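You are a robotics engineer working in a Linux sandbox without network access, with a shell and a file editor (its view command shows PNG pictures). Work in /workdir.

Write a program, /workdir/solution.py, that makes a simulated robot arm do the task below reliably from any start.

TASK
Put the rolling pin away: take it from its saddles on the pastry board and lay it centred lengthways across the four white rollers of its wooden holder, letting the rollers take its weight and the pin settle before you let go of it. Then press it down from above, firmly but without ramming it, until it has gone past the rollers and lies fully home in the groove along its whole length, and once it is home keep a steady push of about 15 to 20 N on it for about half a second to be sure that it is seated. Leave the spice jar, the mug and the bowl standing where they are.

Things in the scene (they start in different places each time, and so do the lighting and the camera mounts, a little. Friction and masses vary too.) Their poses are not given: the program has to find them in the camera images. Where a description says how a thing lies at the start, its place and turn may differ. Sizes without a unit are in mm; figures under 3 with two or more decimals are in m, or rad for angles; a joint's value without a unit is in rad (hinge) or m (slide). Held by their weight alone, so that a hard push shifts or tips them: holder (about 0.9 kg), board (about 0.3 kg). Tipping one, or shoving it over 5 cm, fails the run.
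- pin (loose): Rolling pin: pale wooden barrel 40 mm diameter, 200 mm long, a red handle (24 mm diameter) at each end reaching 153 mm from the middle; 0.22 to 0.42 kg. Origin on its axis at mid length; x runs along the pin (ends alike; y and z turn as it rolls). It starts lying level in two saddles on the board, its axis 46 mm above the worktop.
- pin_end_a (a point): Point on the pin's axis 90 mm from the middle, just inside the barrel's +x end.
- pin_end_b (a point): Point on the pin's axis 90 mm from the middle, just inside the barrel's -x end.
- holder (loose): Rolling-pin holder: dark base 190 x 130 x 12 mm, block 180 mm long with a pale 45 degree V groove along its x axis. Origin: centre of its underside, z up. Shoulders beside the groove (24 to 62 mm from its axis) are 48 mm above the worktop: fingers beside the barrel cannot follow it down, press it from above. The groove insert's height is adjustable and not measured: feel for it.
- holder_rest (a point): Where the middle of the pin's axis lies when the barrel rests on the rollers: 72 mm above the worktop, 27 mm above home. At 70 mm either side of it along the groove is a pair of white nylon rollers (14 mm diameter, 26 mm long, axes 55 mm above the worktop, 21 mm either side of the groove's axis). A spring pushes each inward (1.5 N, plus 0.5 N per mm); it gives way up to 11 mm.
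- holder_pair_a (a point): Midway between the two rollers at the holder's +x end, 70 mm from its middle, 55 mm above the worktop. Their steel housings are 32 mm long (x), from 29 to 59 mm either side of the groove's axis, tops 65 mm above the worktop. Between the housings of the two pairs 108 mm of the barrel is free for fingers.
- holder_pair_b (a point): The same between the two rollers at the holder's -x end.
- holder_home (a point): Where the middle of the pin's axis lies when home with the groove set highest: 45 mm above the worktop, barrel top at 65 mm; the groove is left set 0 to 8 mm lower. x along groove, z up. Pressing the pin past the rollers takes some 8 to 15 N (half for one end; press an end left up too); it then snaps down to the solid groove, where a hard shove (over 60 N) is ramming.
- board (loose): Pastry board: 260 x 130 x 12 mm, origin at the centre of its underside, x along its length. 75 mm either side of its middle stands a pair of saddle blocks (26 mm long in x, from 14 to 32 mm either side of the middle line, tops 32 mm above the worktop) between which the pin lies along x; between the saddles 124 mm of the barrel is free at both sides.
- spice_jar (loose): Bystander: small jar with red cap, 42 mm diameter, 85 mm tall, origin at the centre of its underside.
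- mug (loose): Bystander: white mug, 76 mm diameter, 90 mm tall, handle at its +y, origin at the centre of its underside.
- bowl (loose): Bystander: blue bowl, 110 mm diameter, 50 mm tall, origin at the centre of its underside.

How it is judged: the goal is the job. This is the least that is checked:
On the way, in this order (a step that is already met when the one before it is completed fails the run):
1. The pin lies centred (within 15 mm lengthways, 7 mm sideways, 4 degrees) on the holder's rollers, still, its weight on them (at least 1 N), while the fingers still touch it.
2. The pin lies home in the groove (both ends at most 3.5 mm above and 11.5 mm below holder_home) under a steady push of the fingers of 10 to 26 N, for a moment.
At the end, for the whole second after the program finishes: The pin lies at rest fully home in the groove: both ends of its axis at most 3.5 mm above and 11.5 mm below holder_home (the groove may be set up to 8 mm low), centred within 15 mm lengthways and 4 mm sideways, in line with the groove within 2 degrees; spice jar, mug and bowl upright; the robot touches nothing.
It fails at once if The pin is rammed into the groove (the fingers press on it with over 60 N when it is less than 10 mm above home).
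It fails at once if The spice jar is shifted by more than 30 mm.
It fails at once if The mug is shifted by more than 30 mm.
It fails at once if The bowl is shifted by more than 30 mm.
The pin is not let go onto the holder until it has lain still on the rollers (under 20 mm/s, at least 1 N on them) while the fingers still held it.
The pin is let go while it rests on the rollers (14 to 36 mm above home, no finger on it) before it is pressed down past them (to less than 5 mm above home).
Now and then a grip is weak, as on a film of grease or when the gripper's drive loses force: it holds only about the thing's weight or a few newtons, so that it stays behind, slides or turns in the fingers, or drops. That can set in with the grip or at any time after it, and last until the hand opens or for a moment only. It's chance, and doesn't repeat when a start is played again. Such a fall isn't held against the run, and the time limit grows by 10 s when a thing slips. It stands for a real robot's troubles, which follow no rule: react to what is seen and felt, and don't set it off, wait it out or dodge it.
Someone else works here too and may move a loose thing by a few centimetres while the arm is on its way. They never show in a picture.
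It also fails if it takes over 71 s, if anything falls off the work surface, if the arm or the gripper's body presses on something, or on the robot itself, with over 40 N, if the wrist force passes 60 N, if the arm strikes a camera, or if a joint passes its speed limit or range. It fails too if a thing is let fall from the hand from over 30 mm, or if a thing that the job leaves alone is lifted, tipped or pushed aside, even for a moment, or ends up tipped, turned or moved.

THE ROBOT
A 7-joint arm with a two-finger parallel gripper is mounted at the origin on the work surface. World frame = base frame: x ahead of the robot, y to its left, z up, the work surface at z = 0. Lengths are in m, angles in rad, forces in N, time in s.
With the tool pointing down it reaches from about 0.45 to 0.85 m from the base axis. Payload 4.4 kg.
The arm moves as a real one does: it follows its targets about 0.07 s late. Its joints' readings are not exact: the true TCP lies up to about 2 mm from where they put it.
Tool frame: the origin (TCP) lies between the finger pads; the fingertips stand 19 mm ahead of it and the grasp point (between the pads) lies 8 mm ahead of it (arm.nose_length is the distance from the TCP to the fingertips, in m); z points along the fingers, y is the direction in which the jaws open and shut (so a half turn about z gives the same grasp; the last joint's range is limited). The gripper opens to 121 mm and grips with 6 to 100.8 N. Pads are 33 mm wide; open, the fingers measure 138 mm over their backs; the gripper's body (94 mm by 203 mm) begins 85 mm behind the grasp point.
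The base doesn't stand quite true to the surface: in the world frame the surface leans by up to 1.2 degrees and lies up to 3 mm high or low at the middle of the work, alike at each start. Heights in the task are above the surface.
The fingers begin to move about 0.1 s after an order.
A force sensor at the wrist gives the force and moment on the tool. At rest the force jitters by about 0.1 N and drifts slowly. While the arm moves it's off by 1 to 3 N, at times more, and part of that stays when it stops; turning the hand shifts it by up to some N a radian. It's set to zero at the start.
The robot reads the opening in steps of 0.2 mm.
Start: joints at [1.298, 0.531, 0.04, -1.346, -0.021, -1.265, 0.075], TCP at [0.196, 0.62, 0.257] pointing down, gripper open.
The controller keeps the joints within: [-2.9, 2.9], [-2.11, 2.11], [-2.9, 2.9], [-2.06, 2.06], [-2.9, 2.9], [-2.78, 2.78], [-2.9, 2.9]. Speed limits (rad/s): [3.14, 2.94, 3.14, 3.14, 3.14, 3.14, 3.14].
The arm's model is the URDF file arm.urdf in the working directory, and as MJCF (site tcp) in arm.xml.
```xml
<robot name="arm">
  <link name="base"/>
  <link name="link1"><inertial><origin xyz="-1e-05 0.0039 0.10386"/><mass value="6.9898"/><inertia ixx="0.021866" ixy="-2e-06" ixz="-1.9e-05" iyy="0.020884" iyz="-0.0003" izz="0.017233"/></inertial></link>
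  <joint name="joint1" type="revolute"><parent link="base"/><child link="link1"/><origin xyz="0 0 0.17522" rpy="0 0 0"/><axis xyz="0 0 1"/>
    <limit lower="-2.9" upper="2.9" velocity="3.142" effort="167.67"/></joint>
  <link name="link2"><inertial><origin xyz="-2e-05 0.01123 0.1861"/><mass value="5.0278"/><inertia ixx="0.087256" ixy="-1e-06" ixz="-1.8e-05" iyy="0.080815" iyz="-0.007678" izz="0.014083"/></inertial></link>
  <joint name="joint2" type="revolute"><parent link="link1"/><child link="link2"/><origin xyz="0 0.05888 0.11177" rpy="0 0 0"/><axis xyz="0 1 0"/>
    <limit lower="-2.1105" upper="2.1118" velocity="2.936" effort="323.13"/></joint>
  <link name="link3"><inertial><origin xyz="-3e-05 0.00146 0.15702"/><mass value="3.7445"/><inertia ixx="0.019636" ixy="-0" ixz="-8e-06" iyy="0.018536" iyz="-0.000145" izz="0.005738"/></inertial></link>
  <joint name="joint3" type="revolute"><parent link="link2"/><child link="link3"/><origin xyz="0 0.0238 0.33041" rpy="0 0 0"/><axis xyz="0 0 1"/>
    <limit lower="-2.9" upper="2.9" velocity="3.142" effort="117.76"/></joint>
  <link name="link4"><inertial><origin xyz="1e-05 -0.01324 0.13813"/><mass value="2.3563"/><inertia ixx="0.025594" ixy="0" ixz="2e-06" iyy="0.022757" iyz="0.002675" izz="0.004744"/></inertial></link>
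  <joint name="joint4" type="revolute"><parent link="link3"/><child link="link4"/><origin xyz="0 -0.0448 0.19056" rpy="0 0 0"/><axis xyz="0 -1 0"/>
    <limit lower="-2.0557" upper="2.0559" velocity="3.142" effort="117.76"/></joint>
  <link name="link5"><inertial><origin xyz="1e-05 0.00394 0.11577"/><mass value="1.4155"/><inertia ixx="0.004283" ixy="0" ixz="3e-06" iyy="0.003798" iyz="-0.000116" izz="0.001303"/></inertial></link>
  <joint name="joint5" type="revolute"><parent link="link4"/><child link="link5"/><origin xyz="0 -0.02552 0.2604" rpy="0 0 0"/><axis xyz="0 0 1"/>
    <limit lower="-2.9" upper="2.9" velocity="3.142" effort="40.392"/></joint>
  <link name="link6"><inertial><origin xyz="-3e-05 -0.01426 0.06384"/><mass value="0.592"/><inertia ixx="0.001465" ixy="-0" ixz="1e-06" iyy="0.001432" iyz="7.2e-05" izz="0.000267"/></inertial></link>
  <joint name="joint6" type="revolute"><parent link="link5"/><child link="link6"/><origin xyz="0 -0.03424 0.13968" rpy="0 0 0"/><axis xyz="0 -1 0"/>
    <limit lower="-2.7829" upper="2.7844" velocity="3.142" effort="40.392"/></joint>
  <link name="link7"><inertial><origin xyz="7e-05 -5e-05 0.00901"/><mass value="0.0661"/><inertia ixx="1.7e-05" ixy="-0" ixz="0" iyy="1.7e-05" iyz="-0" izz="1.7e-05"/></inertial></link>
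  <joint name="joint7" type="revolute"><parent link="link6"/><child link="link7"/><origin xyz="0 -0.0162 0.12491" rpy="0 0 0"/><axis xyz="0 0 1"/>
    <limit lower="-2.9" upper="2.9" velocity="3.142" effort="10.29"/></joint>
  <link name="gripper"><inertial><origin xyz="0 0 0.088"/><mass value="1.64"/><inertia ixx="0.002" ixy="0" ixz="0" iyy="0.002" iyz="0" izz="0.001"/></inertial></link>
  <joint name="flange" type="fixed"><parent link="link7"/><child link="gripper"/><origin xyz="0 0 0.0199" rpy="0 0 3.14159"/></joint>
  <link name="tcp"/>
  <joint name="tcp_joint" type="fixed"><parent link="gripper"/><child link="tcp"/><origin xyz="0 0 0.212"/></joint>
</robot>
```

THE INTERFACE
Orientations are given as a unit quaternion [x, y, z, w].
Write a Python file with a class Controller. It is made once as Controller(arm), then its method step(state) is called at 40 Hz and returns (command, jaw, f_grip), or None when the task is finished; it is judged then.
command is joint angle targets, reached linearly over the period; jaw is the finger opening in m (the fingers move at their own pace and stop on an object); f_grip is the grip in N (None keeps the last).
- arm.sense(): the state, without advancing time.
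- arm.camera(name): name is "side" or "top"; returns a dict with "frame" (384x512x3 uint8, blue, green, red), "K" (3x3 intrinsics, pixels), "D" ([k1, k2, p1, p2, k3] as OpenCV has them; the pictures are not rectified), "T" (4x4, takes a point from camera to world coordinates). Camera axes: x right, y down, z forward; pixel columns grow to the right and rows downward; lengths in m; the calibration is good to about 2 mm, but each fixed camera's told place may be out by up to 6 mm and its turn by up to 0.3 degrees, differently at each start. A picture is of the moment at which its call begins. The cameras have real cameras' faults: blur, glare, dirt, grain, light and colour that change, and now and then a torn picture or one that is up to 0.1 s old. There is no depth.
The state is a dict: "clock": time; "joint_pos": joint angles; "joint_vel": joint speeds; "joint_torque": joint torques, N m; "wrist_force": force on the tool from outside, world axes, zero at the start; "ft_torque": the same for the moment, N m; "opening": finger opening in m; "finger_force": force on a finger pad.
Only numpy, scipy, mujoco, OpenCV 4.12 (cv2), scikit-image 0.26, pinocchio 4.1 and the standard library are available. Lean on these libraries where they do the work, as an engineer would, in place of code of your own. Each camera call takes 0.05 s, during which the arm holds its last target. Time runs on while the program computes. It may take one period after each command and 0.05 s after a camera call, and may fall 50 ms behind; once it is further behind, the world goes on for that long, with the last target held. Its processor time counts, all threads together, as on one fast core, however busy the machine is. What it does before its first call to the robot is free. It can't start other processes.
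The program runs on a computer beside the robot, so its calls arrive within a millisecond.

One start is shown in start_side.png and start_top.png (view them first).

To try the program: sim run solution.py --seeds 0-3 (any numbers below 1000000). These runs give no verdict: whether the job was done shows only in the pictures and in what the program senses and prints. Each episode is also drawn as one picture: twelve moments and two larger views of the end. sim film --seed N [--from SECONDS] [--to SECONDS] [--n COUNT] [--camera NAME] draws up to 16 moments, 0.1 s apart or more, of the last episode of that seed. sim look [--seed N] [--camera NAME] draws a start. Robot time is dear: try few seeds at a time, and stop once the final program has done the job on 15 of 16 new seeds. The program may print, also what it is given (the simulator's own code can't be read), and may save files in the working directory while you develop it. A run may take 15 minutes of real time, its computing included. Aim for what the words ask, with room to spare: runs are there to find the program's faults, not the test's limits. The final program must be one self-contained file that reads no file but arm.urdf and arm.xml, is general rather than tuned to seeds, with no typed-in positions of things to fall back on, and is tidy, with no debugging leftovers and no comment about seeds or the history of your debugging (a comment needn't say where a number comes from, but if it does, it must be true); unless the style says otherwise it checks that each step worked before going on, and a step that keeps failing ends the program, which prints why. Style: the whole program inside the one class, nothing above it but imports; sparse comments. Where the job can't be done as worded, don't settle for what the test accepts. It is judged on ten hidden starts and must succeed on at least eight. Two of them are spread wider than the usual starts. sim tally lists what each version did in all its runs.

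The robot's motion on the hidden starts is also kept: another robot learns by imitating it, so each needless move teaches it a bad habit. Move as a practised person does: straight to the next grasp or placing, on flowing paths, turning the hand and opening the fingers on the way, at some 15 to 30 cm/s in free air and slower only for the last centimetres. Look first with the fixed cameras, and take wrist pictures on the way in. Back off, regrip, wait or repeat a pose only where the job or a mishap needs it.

View /workdir/start_side.png

View /workdir/start_top.png

```bash
cd /workdir; ls -la; cat arm.xml; sim --help; nproc; python -V
```

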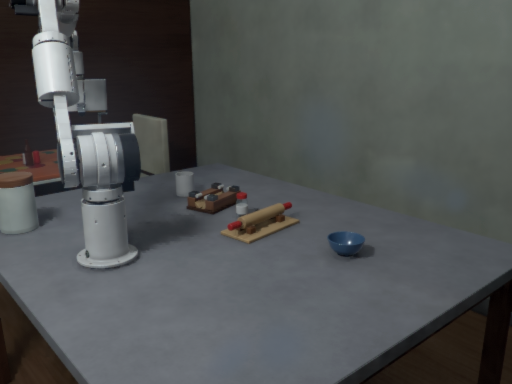

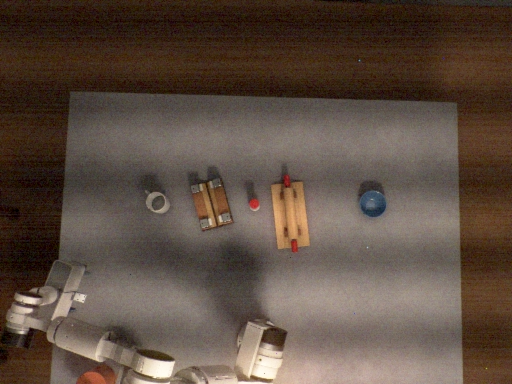

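```text
total 524
drwxr-xr-x  3 agent agent   4096 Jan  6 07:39 .
drwxr-xr-x 23 root  root    4096 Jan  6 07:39 ..
-rw-r--r--  1 agent agent   3484 Jan  1  1970 arm.urdf
-rw-r--r--  1 agent agent   2417 Jan  1  1970 arm.xml
drwxr-xr-x  2 agent agent   4096 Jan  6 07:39 pics
-rw-r--r--  1 agent agent 166596 Jan  1  1970 start_side.png
-rw-r--r--  1 agent agent 344329 Jan  1  1970 start_top.png
<mujoco model="arm">
  <compiler angle="radian" eulerseq="XYZ"/>
  <worldbody>
    <body name="link1" pos="0 0 0.17522" euler="0 0 0">
      <joint name="joint1" axis="0 0 1" range="-2.9 2.9" armature="4.79"/>
      <inertial pos="-1e-05 0.0039 0.10386" mass="6.9898" fullinertia="0.021866 0.020884 0.017233 -2e-06 -1.9e-05 -0.0003"/>
      <body name="link2" pos="0 0.05888 0.11177" euler="0 0 0">
        <joint name="joint2" axis="0 1 0" range="-2.1105 2.1118" armature="12.2"/>
        <inertial pos="-2e-05 0.01123 0.1861" mass="5.0278" fullinertia="0.087256 0.080815 0.014083 -1e-06 -1.8e-05 -0.007678"/>
        <body name="link3" pos="0 0.0238 0.33041" euler="0 0 0">
          <joint name="joint3" axis="0 0 1" range="-2.9 2.9" armature="2.65"/>
          <inertial pos="-3e-05 0.00146 0.15702" mass="3.7445" fullinertia="0.019636 0.018536 0.005738 -0 -8e-06 -0.000145"/>
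          <body name="link4" pos="0 -0.0448 0.19056" euler="0 0 0">
            <joint name="joint4" axis="0 -1 0" range="-2.0557 2.0559" armature="1.63"/>
            <inertial pos="1e-05 -0.01324 0.13813" mass="2.3563" fullinertia="0.025594 0.022757 0.004744 0 2e-06 0.002675"/>
            <body name="link5" pos="0 -0.02552 0.2604" euler="0 0 0">
              <joint name="joint5" axis="0 0 1" range="-2.9 2.9" armature="0.284"/>
              <inertial pos="1e-05 0.00394 0.11577" mass="1.4155" fullinertia="0.004283 0.003798 0.001303 0 3e-06 -0.000116"/>
              <body name="link6" pos="0 -0.03424 0.13968" euler="0 0 0">
                <joint name="joint6" axis="0 -1 0" range="-2.7829 2.7844" armature="0.27"/>
                <inertial pos="-3e-05 -0.01426 0.06384" mass="0.592" fullinertia="0.001465 0.001432 0.000267 -0 1e-06 7.2e-05"/>
                <body name="link7" pos="0 -0.0162 0.12491" euler="0 0 0">
                  <joint name="joint7" axis="0 0 1" range="-2.9 2.9" armature="0.0303"/>
                  <inertial pos="7e-05 -5e-05 0.00901" mass="0.0661" fullinertia="1.7e-05 1.7e-05 1.7e-05 -0 0 -0"/>
                  <body name="gripper" pos="0 0 0.0199" euler="0 0 3.14159">
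                    <inertial pos="0 0 0.088" mass="1.64" diaginertia="0.002 0.002 0.001"/>
                    <site name="tcp" pos="0 0 0.212"/>
                  </body>
                </body>
              </body>
            </body>
          </body>
        </body>
      </body>
    </body>
  </worldbody>
</mujoco>usage: sim [-h] {run,look,film,tally} ...

positional arguments:
  {run,look,film,tally}

options:
  -h, --help            show this help message and exit
4
Python 3.13.15
```

```bash
cd /workdir; sim run --help; sim look --help; sim film --help; sim tally --help; ls pics
mkdir -p data dev
cat > dev/grab.py <<'E'
import numpy as np, pickle, time, os
class Controller:
    def __init__(s, arm):
        s.arm=arm
        print([a for a in dir(arm) if not a.startswith('_')])
    def step(s, st):
        d={'top':[], 'side':[], 'st':st}
        for i in range(4):
            for c in ('top','side'):
                d[c].append(s.arm.camera(c))
        n=len(os.listdir('/workdir/data'))
        pickle.dump(d,open('/workdir/data/g_%d.pkl'%time.time_ns(),'wb'))
        print(st)
        for c in ('top','side'):
            print(c,{k:v for k,v in d[c][0].items() if k!='frame'})
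        return None
E
sim run dev/grab.py --seeds 0-1; ls data pics
```

```text
usage: sim run [-h] [--seeds SEEDS] [--film] program

positional arguments:
  program

options:
  -h, --help     show this help message and exit
  --seeds SEEDS
  --film
usage: sim look [-h] [--seed SEED] [--camera CAMERA]

options:
  -h, --help       show this help message and exit
  --seed SEED
  --camera CAMERA
usage: sim film [-h] [--seed SEED] [--from START] [--to STOP] [--n N]
                [--camera CAMERA]

options:
  -h, --help       show this help message and exit
  --seed SEED
  --from START
  --to STOP
  --n N
  --camera CAMERA
usage: sim tally [-h] [program]

positional arguments:
  program

options:
  -h, --help  show this help message and exit
seed 0: ran (1.7 s)
  peaks (forces smoothed over 0.04 s; joint_speed as a share of its limit): {'wrist_N': 0.03, 'joint_speed': 0.0}
  printed:
    ['PlanningError', 'camera', 'nose_length', 'sense']
    {'clock': 0.0, 'joint_pos': array([ 1.29826573,  0.53186629,  0.04040305, -1.34647829, -0.02127922,
           -1.26507043,  0.07544237]), 'joint_vel': array([-1.88940063e-03, -8.51119773e-04, -1.69537298e-03, -2.23896831e-04,
            1.07621477e-03,  3.57835794e-03,  9.92669277e-05]), 'joint_torque': array([ 4.12138109e-01, -4.60496961e+01, -1.94387582e+00,  1.68013896e+01,
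           -9.95739337e-01,  2.38908953e-02,  9.25459361e-03]), 'wrist_force': array([0., 0., 0.]), 'ft_torque': array([-0.00181543, -0.00117429, -0.0027307 ]), 'finger_force': 0.0, 'opening': 0.121}
    top {'K': array([[484.05333333,   0.        , 268.94      ],
           [  0.        , 484.05333333, 202.91333333],
           [  0.        ,   0.        ,   1.        ]]), 'D': array([-0.0024,  0.    ,  0.    ,  0.    ,  0.    ]), 'T': array([[-7.37583551e-03, -9.91671377e-01,  1.28582567e-01,
             3.16896677e-01],
           [-9.99926565e-01,  6.07778984e-03, -1.04844978e-02,
             5.73459051e-04],
           [ 9.61567858e-03, -1.28650457e-01, -9.91643383e-01,
             1.92848126e+00],
           [ 0.00000000e+00,  0.00000000e+00,  0.00000000e+00,
             1.00000000e+00]])}
    side {'K': array([[486.63466667,   0.        , 252.25733333],
           [  0.        , 486.12266667, 194.01733333],
           [  0.        ,   0.        ,   1.        ]]), 'D': array([0., 0., 0., 0., 0.]), 'T': array([[ 0.76056686, -0.17592648,  0.62497034, -0.51652196],
           [-0.64890846, -0.2376301 ,  0.72280685, -1.26533317],
           [ 0.0213509 , -0.95529148, -0.29489376,  0.57740867],
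           [ 0.        ,  0.        ,  0.        ,  1.        ]])}
seed 1: ran (1.7 s)
  peaks (forces smoothed over 0.04 s; joint_speed as a share of its limit): {'wrist_N': 0.03, 'joint_speed': 0.0}
  printed:
    ['PlanningError', 'camera', 'nose_length', 'sense']
    {'clock': 0.0, 'joint_pos': array([ 1.2982929 ,  0.53189119,  0.04036515, -1.34650534, -0.02127154,
           -1.26499855,  0.07538866]), 'joint_vel': array([-0.00160216, -0.00012164,  0.0020522 ,  0.00147539,  0.00132278,
            0.00208737,  0.00066202]), 'joint_torque': array([ 4.13460843e-01, -4.60398537e+01, -1.93914422e+00,  1.68131058e+01,
           -9.86971856e-01,  2.76710648e-02,  9.10048816e-03]), 'wrist_force': array([0., 0., 0.]), 'ft_torque': array([ 0.00269468, -0.00616531,  0.00182407]), 'finger_force': 0.0, 'opening': 0.121}
    top {'K': array([[484.05333333,   0.        , 268.94      ],
           [  0.        , 484.05333333, 202.91333333],
           [  0.        ,   0.        ,   1.        ]]), 'D': array([-0.0024,  0.    ,  0.    ,  0.    ,  0.    ]), 'T': array([[-0.02004001, -0.99080284,  0.13382128,  0.29922174],
           [-0.99979094,  0.01931623, -0.00670477,  0.01133939],
           [ 0.00405818, -0.13392767, -0.9909828 ,  1.94930022],
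           [ 0.        ,  0.        ,  0.        ,  1.        ]])}
    side {'K': array([[486.63466667,   0.        , 252.25733333],
           [  0.        , 486.12266667, 194.01733333],
           [  0.        ,   0.        ,   1.        ]]), 'D': array([0., 0., 0., 0., 0.]), 'T': array([[ 0.7534017 , -0.20945976,  0.6233077 , -0.51707102],
           [-0.65742689, -0.22082869,  0.7204336 , -1.25087174],
           [-0.01325762, -0.95255514, -0.30407719,  0.59169011],
           [ 0.        ,  0.        ,  0.        ,  1.        ]])}
2 run
data:
g_1799221244907693259.pkl
g_1799221244982985253.pkl

pics:
```

```bash
cd /workdir; sim run dev/grab.py --seeds 2-11 | grep seed; ls data pics; cat > dev/view.py <<'E'
import pickle,glob,cv2,numpy as np
fs=sorted(glob.glob('data/g_*.pkl'))
D=[pickle.load(open(f,'rb')) for f in fs]
cv2.imwrite('pics/all_top.png',np.vstack([np.hstack([D[4*i+j]['top'][0]['frame'] for j in range(4)]) for i in range(3)]))
cv2.imwrite('pics/all_side.png',np.vstack([np.hstack([D[4*i+j]['side'][0]['frame'] for j in range(4)]) for i in range(3)]))
E
python dev/view.py
```

View /workdir/pics/all_top.png

View /workdir/pics/all_side.png

```text
seed 2: ran (1.7 s)
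seed 3: ran (1.7 s)
seed 4: ran (1.7 s)
seed 5: ran (1.7 s)
seed 6: ran (1.7 s)
seed 7: ran (1.7 s)
seed 8: ran (1.7 s)
seed 9: ran (1.7 s)
seed 10: ran (1.7 s)
seed 11: ran (1.7 s)
data:
g_1799221244907693259.pkl
g_1799221244982985253.pkl
g_1799221257718373052.pkl
g_1799221257760767993.pkl
g_1799221257925012020.pkl
g_1799221257979297969.pkl
g_1799221263408450252.pkl
g_1799221263632142632.pkl
g_1799221263649427195.pkl
g_1799221264208751805.pkl
g_1799221268444407654.pkl
g_1799221268489073226.pkl

pics:
```

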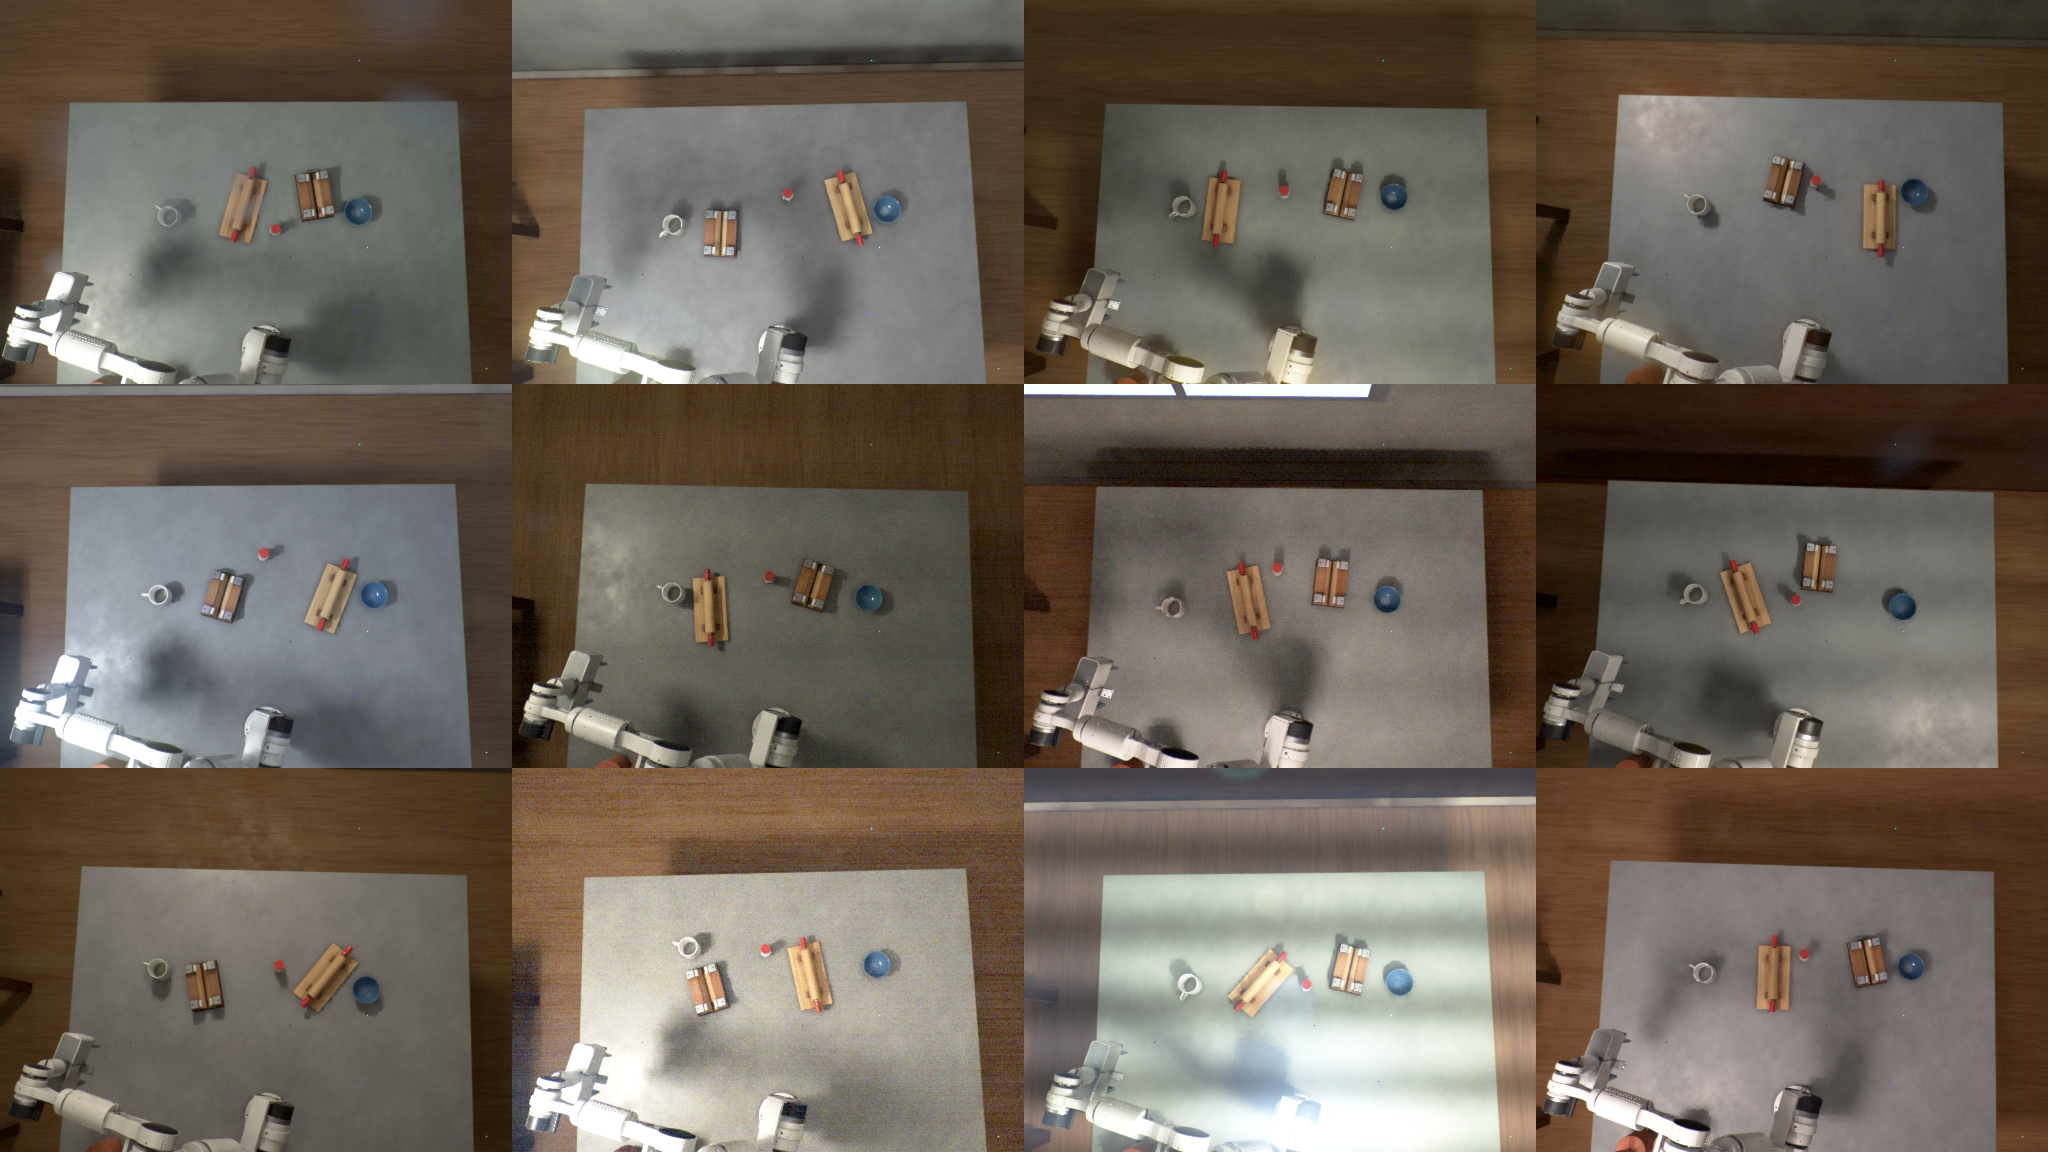

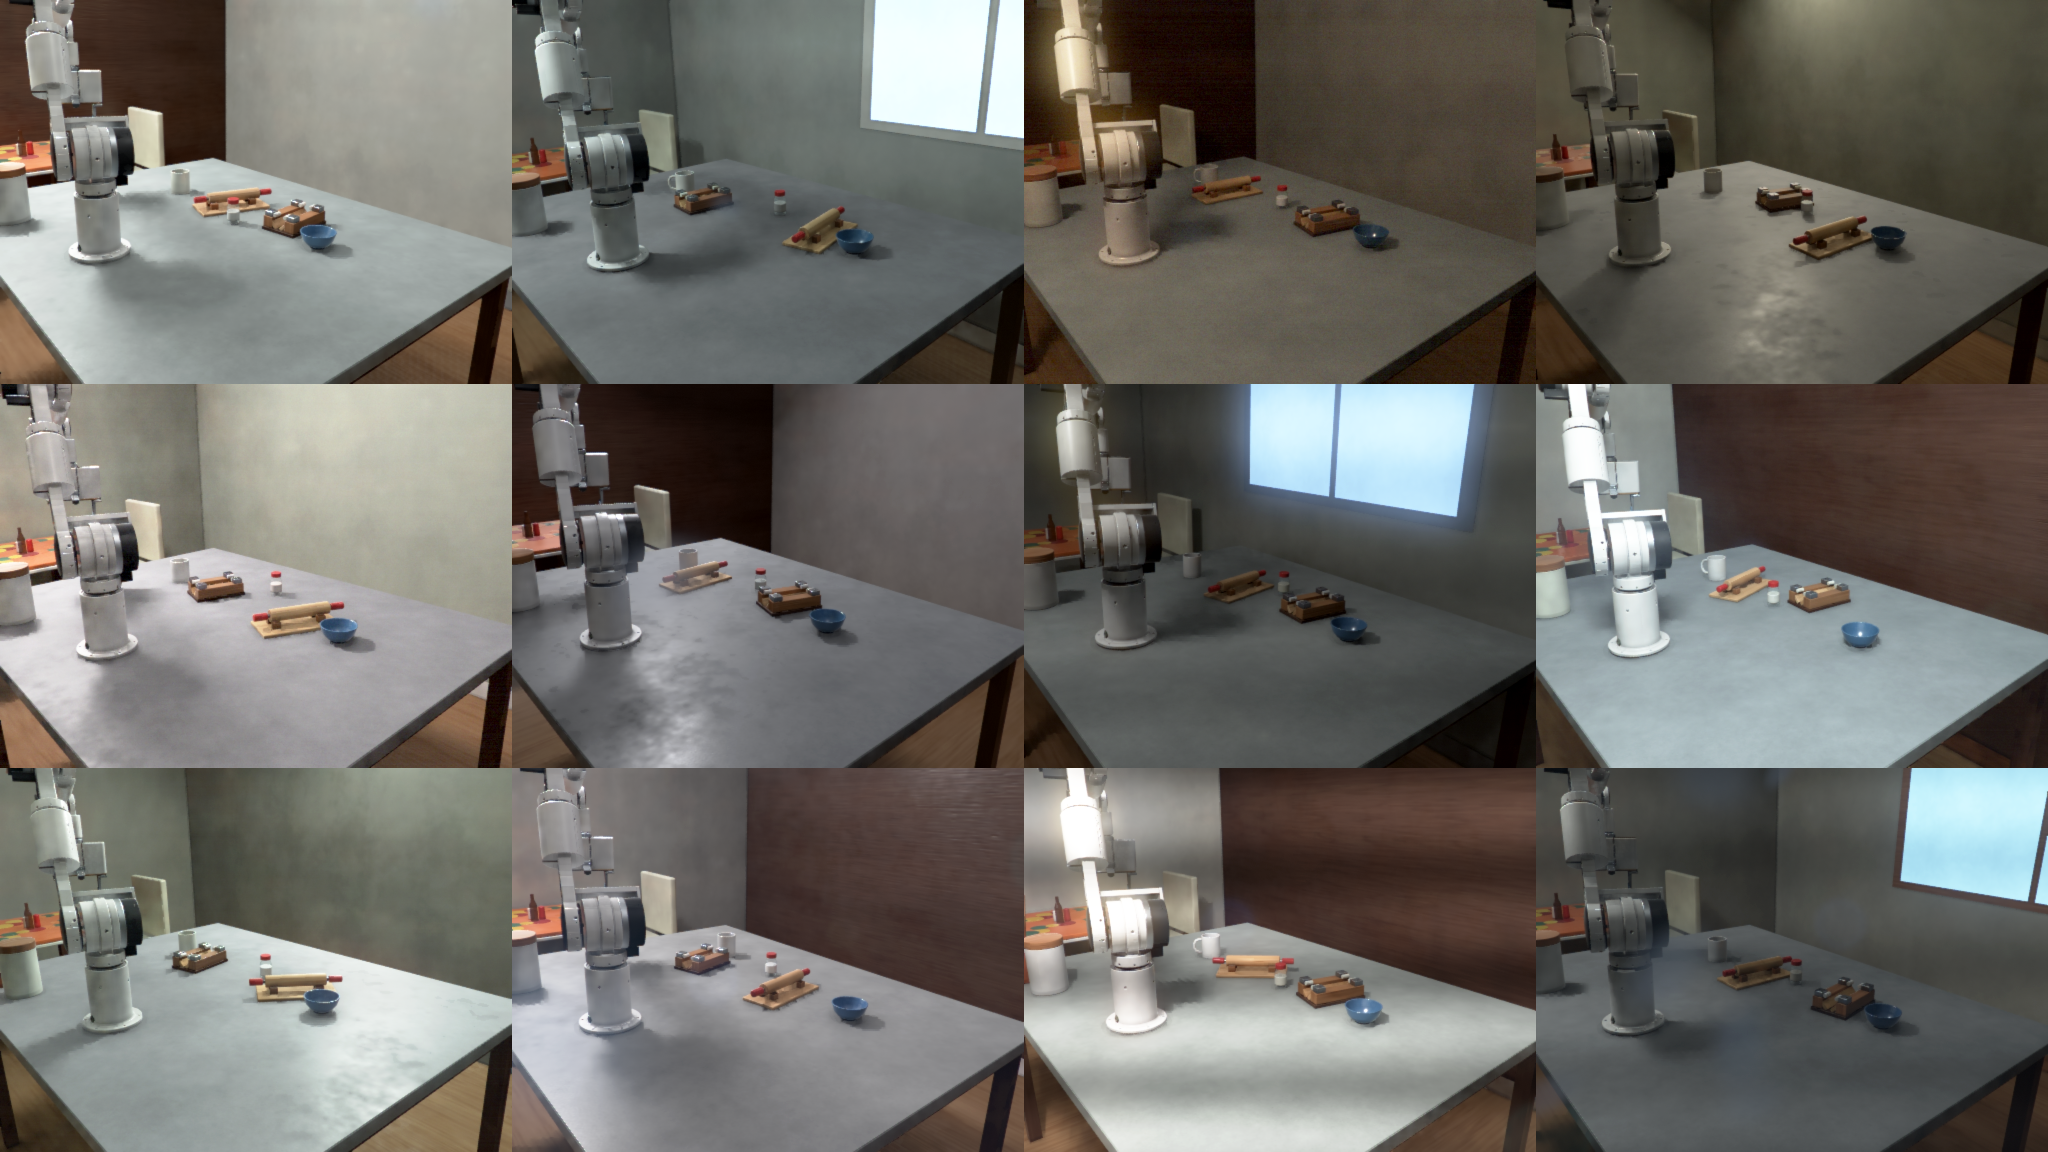

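```bash
cd /workdir; cat > dev/view2.py <<'E'
import pickle,glob,cv2,numpy as np
fs=sorted(glob.glob('data/g_*.pkl'))
D=[pickle.load(open(f,'rb')) for f in fs]
def crop(d,c):
    f=np.mean([x['frame'] for x in d[c]],0).astype(np.uint8)
    return cv2.resize(f[150:270,140:410] if c=='top' else f[150:270,130:400],None,fx=3.7,fy=3.7,interpolation=cv2.INTER_CUBIC)
cv2.imwrite('pics/z_top.png',np.vstack([np.hstack([crop(D[k],'top') for k in r]) for r in [(0,1),(5,6),(9,10)]]))
cv2.imwrite('pics/z_side.png',np.vstack([np.hstack([crop(D[k],'side') for k in r]) for r in [(0,1),(5,6),(9,10)]]))
f=D[1]['top'][0]['frame']; g=D[1]['side'][0]['frame']
cv2.imwrite('pics/zz.png',np.vstack([cv2.resize(f[160:270,185:370],None,fx=9,fy=9,interpolation=cv2.INTER_CUBIC),cv2.resize(g[170:260,160:345],None,fx=9,fy=9,interpolation=cv2.INTER_CUBIC)]))
E
python dev/view2.py
```

View /workdir/pics/z_top.png

View /workdir/pics/zz.png

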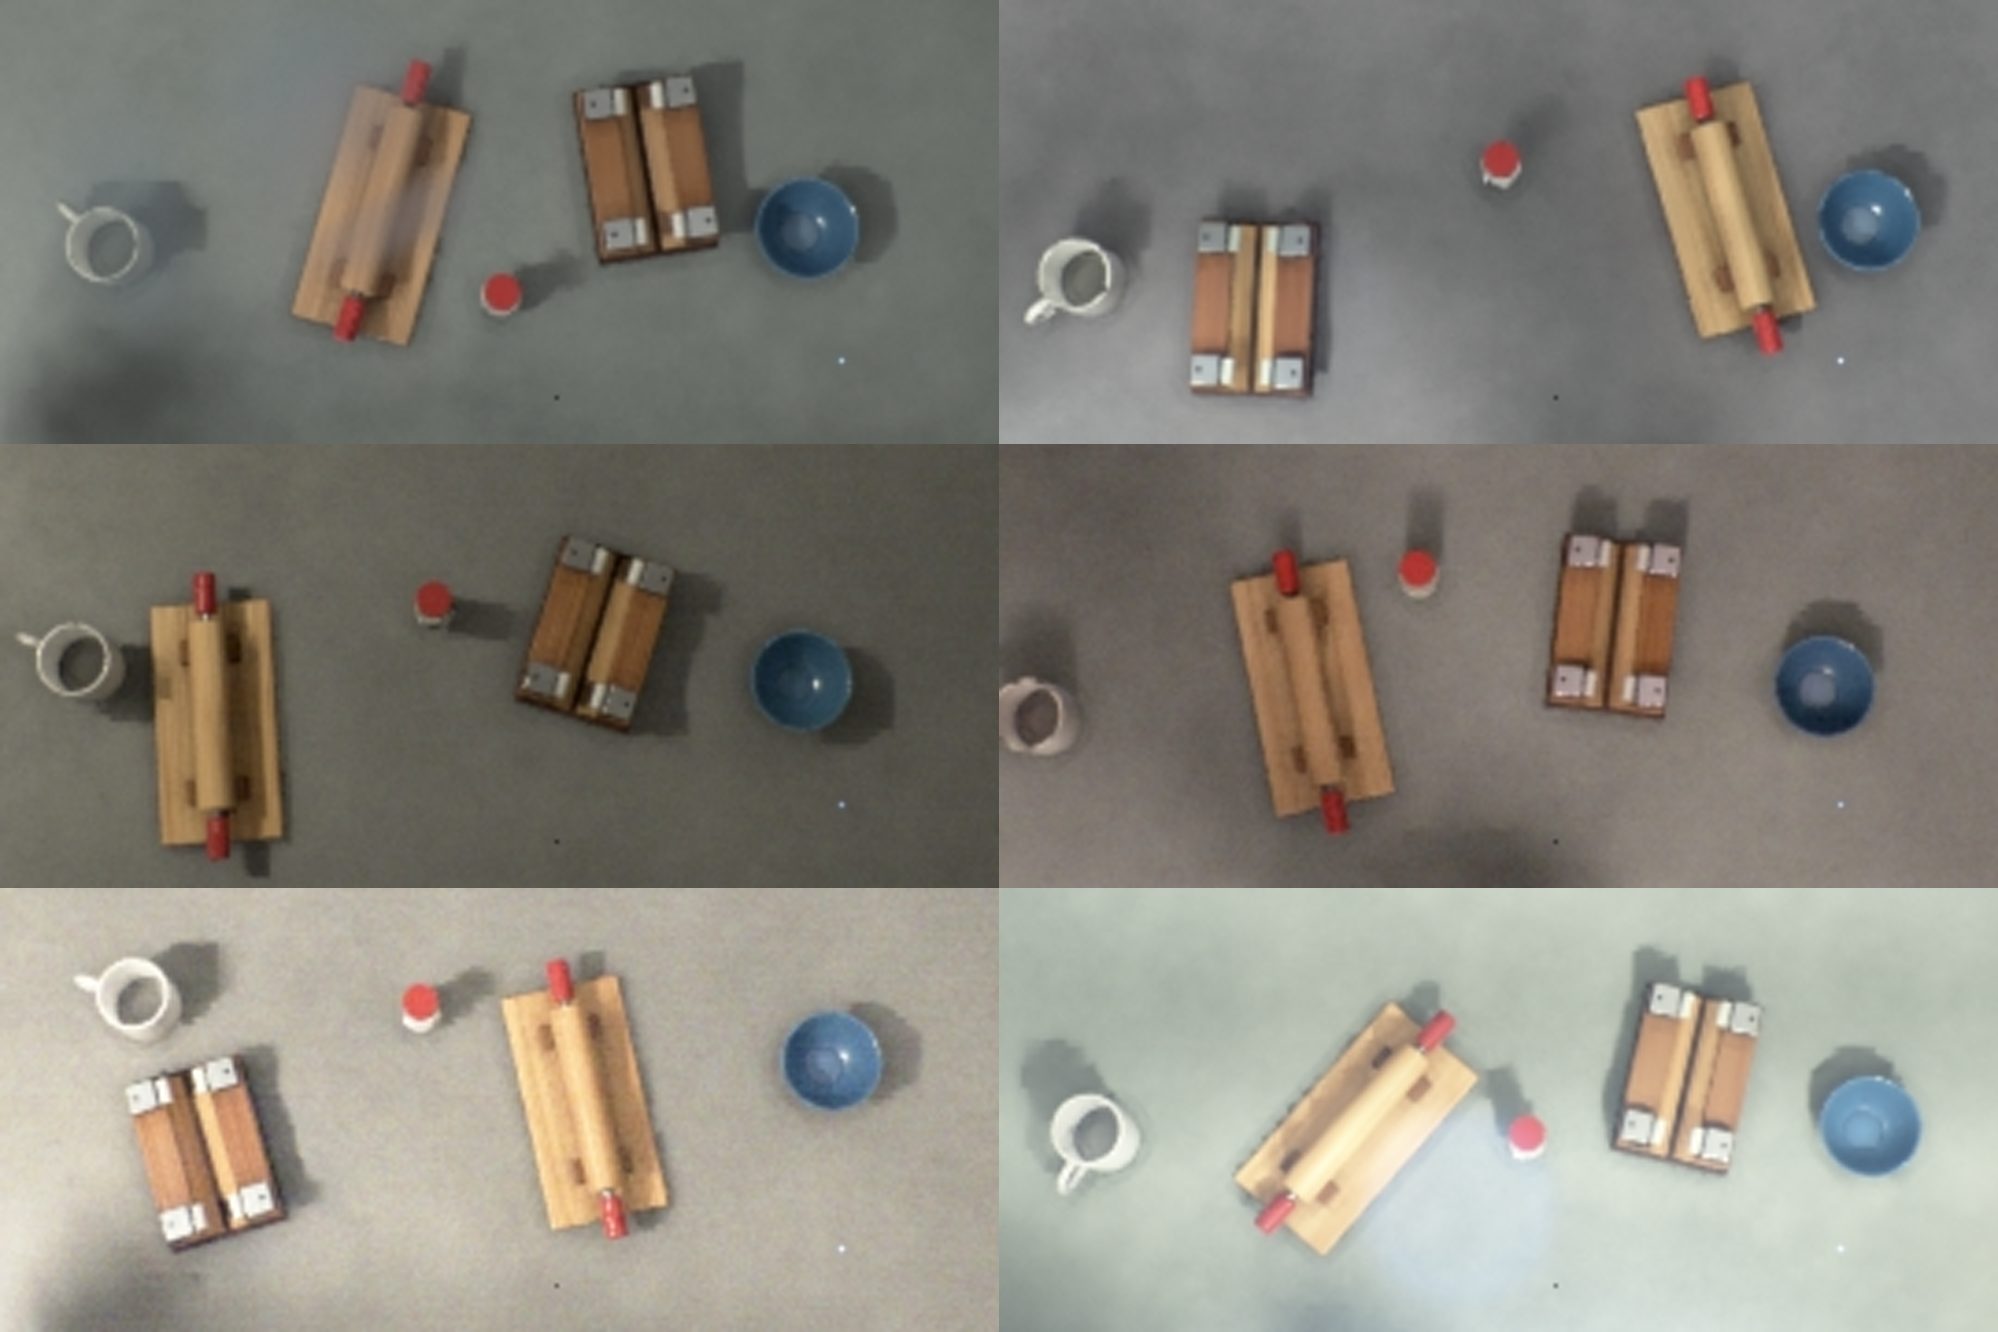

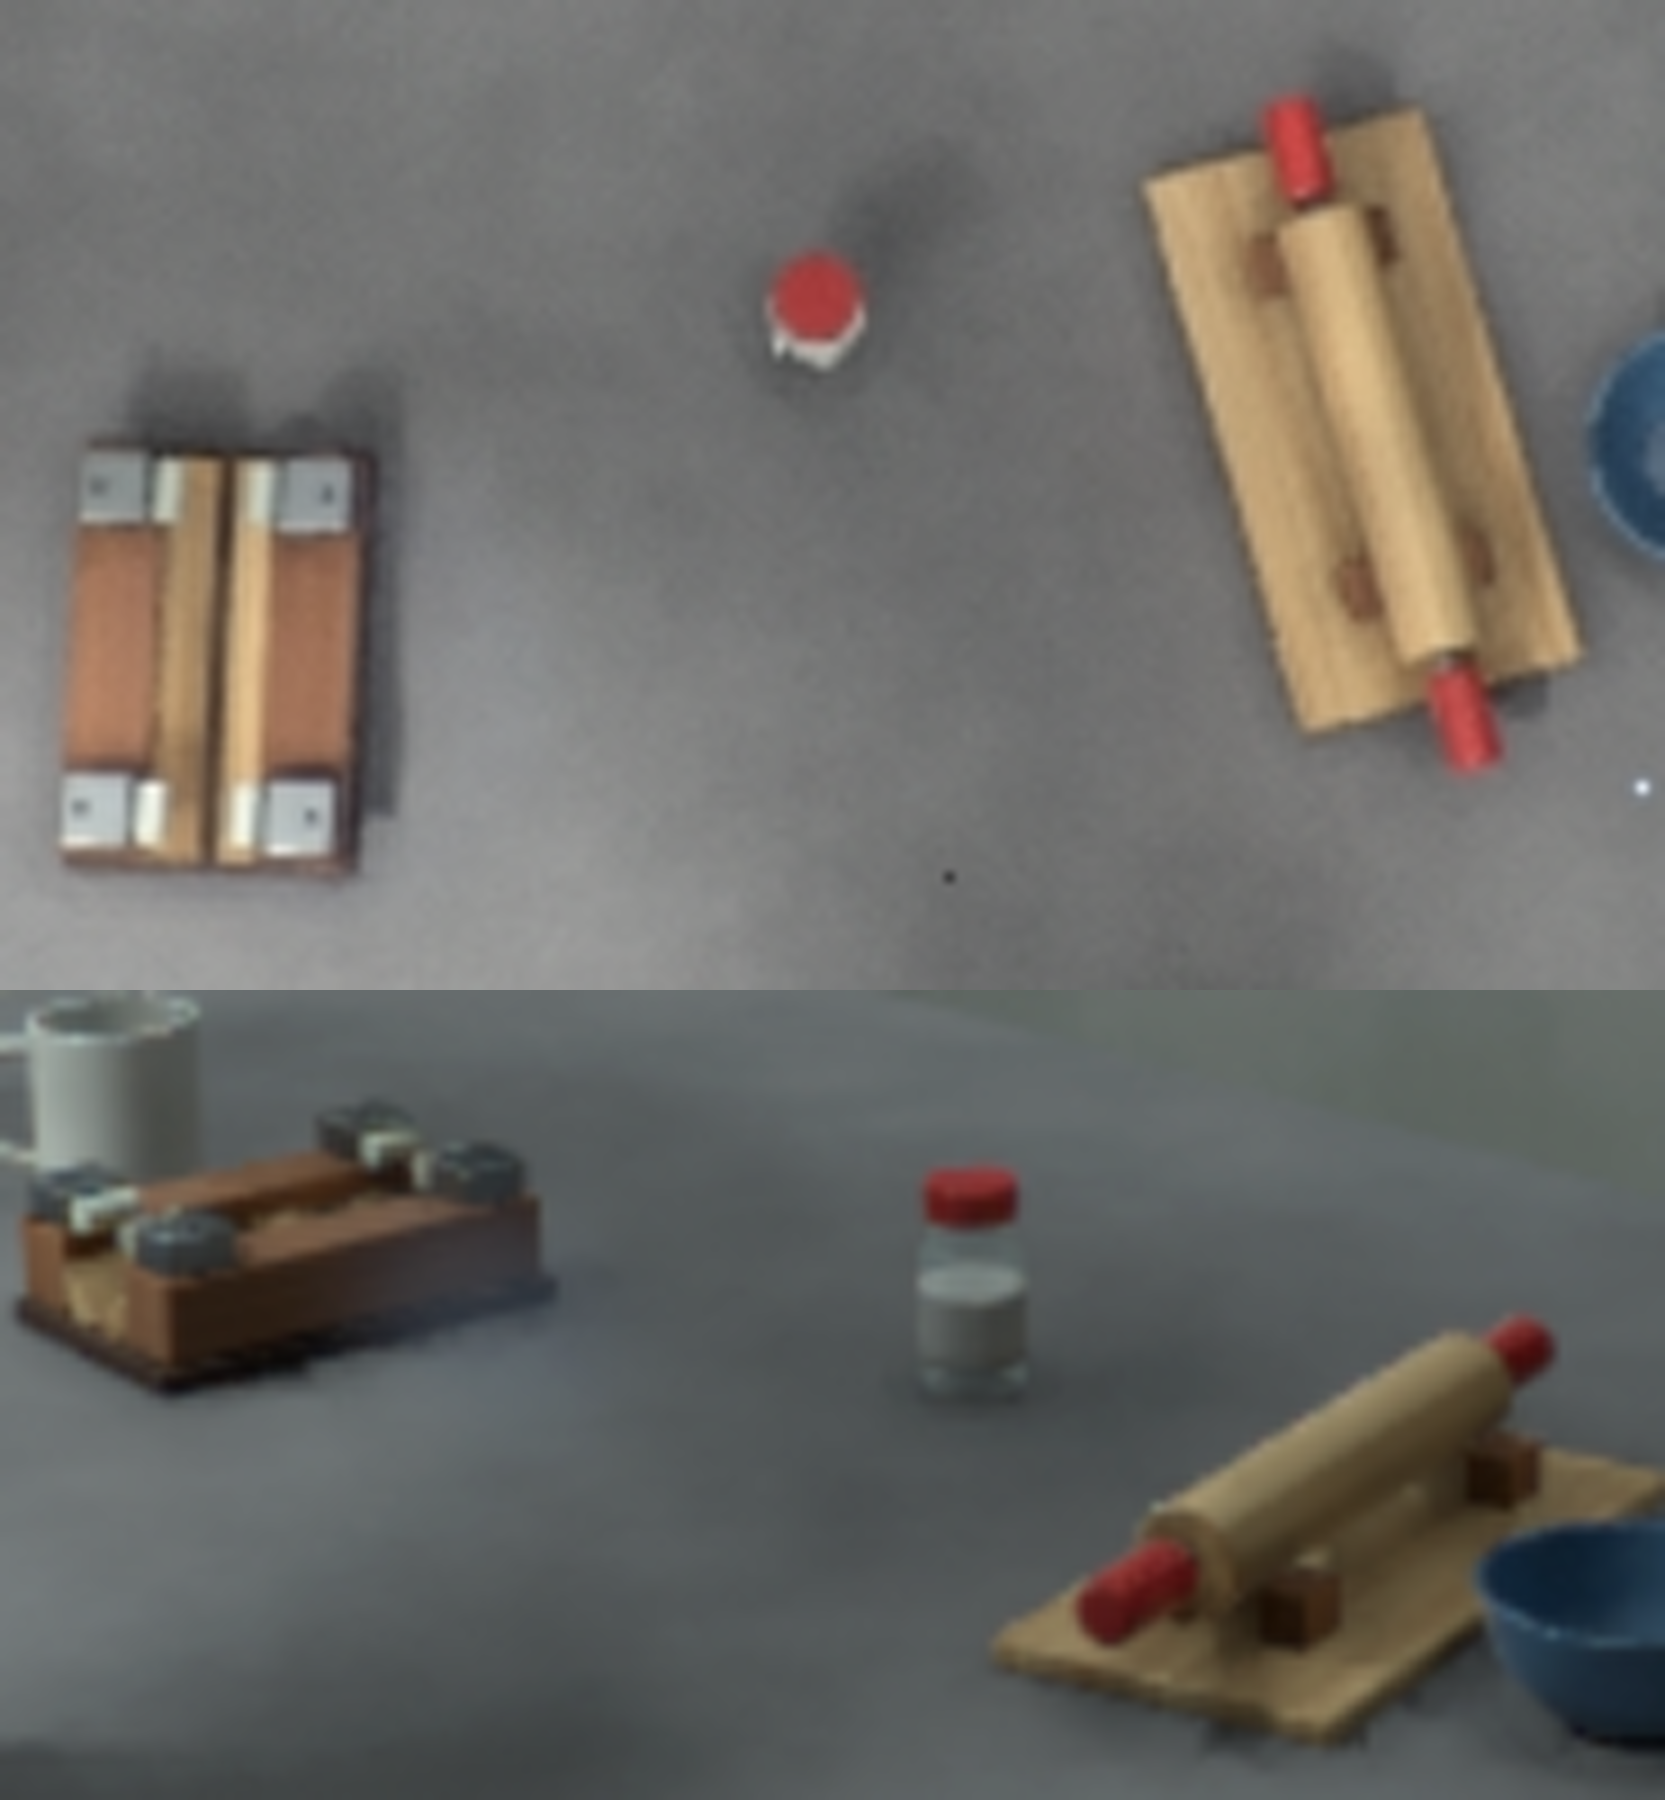

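```bash
cd /workdir; cat > dev/feat.py <<'E'
import pickle,glob,cv2,numpy as np
fs=sorted(glob.glob('data/g_*.pkl'))
D=[pickle.load(open(f,'rb')) for f in fs]
def proj(c,P):
    p=(P-c['T'][:3,3])@c['T'][:3,:3]; x=p[...,:2]/p[...,2:]
    r2=(x**2).sum(-1,keepdims=True)
    return x*(1+c['D'][0]*r2)*np.diag(c['K'])[:2]+c['K'][:2,2]
X,Y=np.meshgrid(np.arange(.95,.3,-.004),np.arange(.6,-.6,-.004),indexing='ij')
G=np.stack([X,Y,X*0+.05],-1)
rows=[];rows2=[]
for d in D:
  for nm,R in (('top',rows),('side',rows2)):
    c=d[nm][0]; uv=proj(c,G).astype(np.float32)
    f=c['frame'].astype(np.float32)
    r=cv2.remap(f,uv,None,cv2.INTER_LINEAR); med=np.median(r.reshape(-1,3),0)
    f=f/med
    if nm=='top': f=cv2.remap(f,uv,None,cv2.INTER_LINEAR)
    else: f=f[130:293,120:420]
    b,g,r=cv2.split(f); s=(b+g+r)/3+.15
    warm=(r-b)/s; red=(r-2*g+b)/s
    R.append(np.hstack([f*128]+[cv2.cvtColor(x,cv2.COLOR_GRAY2BGR) for x in (warm*150+50,red*150+50)]).clip(0,255).astype(np.uint8))
cv2.imwrite('pics/f.png',np.hstack([np.vstack(rows),np.vstack(rows2)]))
E
python dev/feat.py
```

View /workdir/pics/f.png

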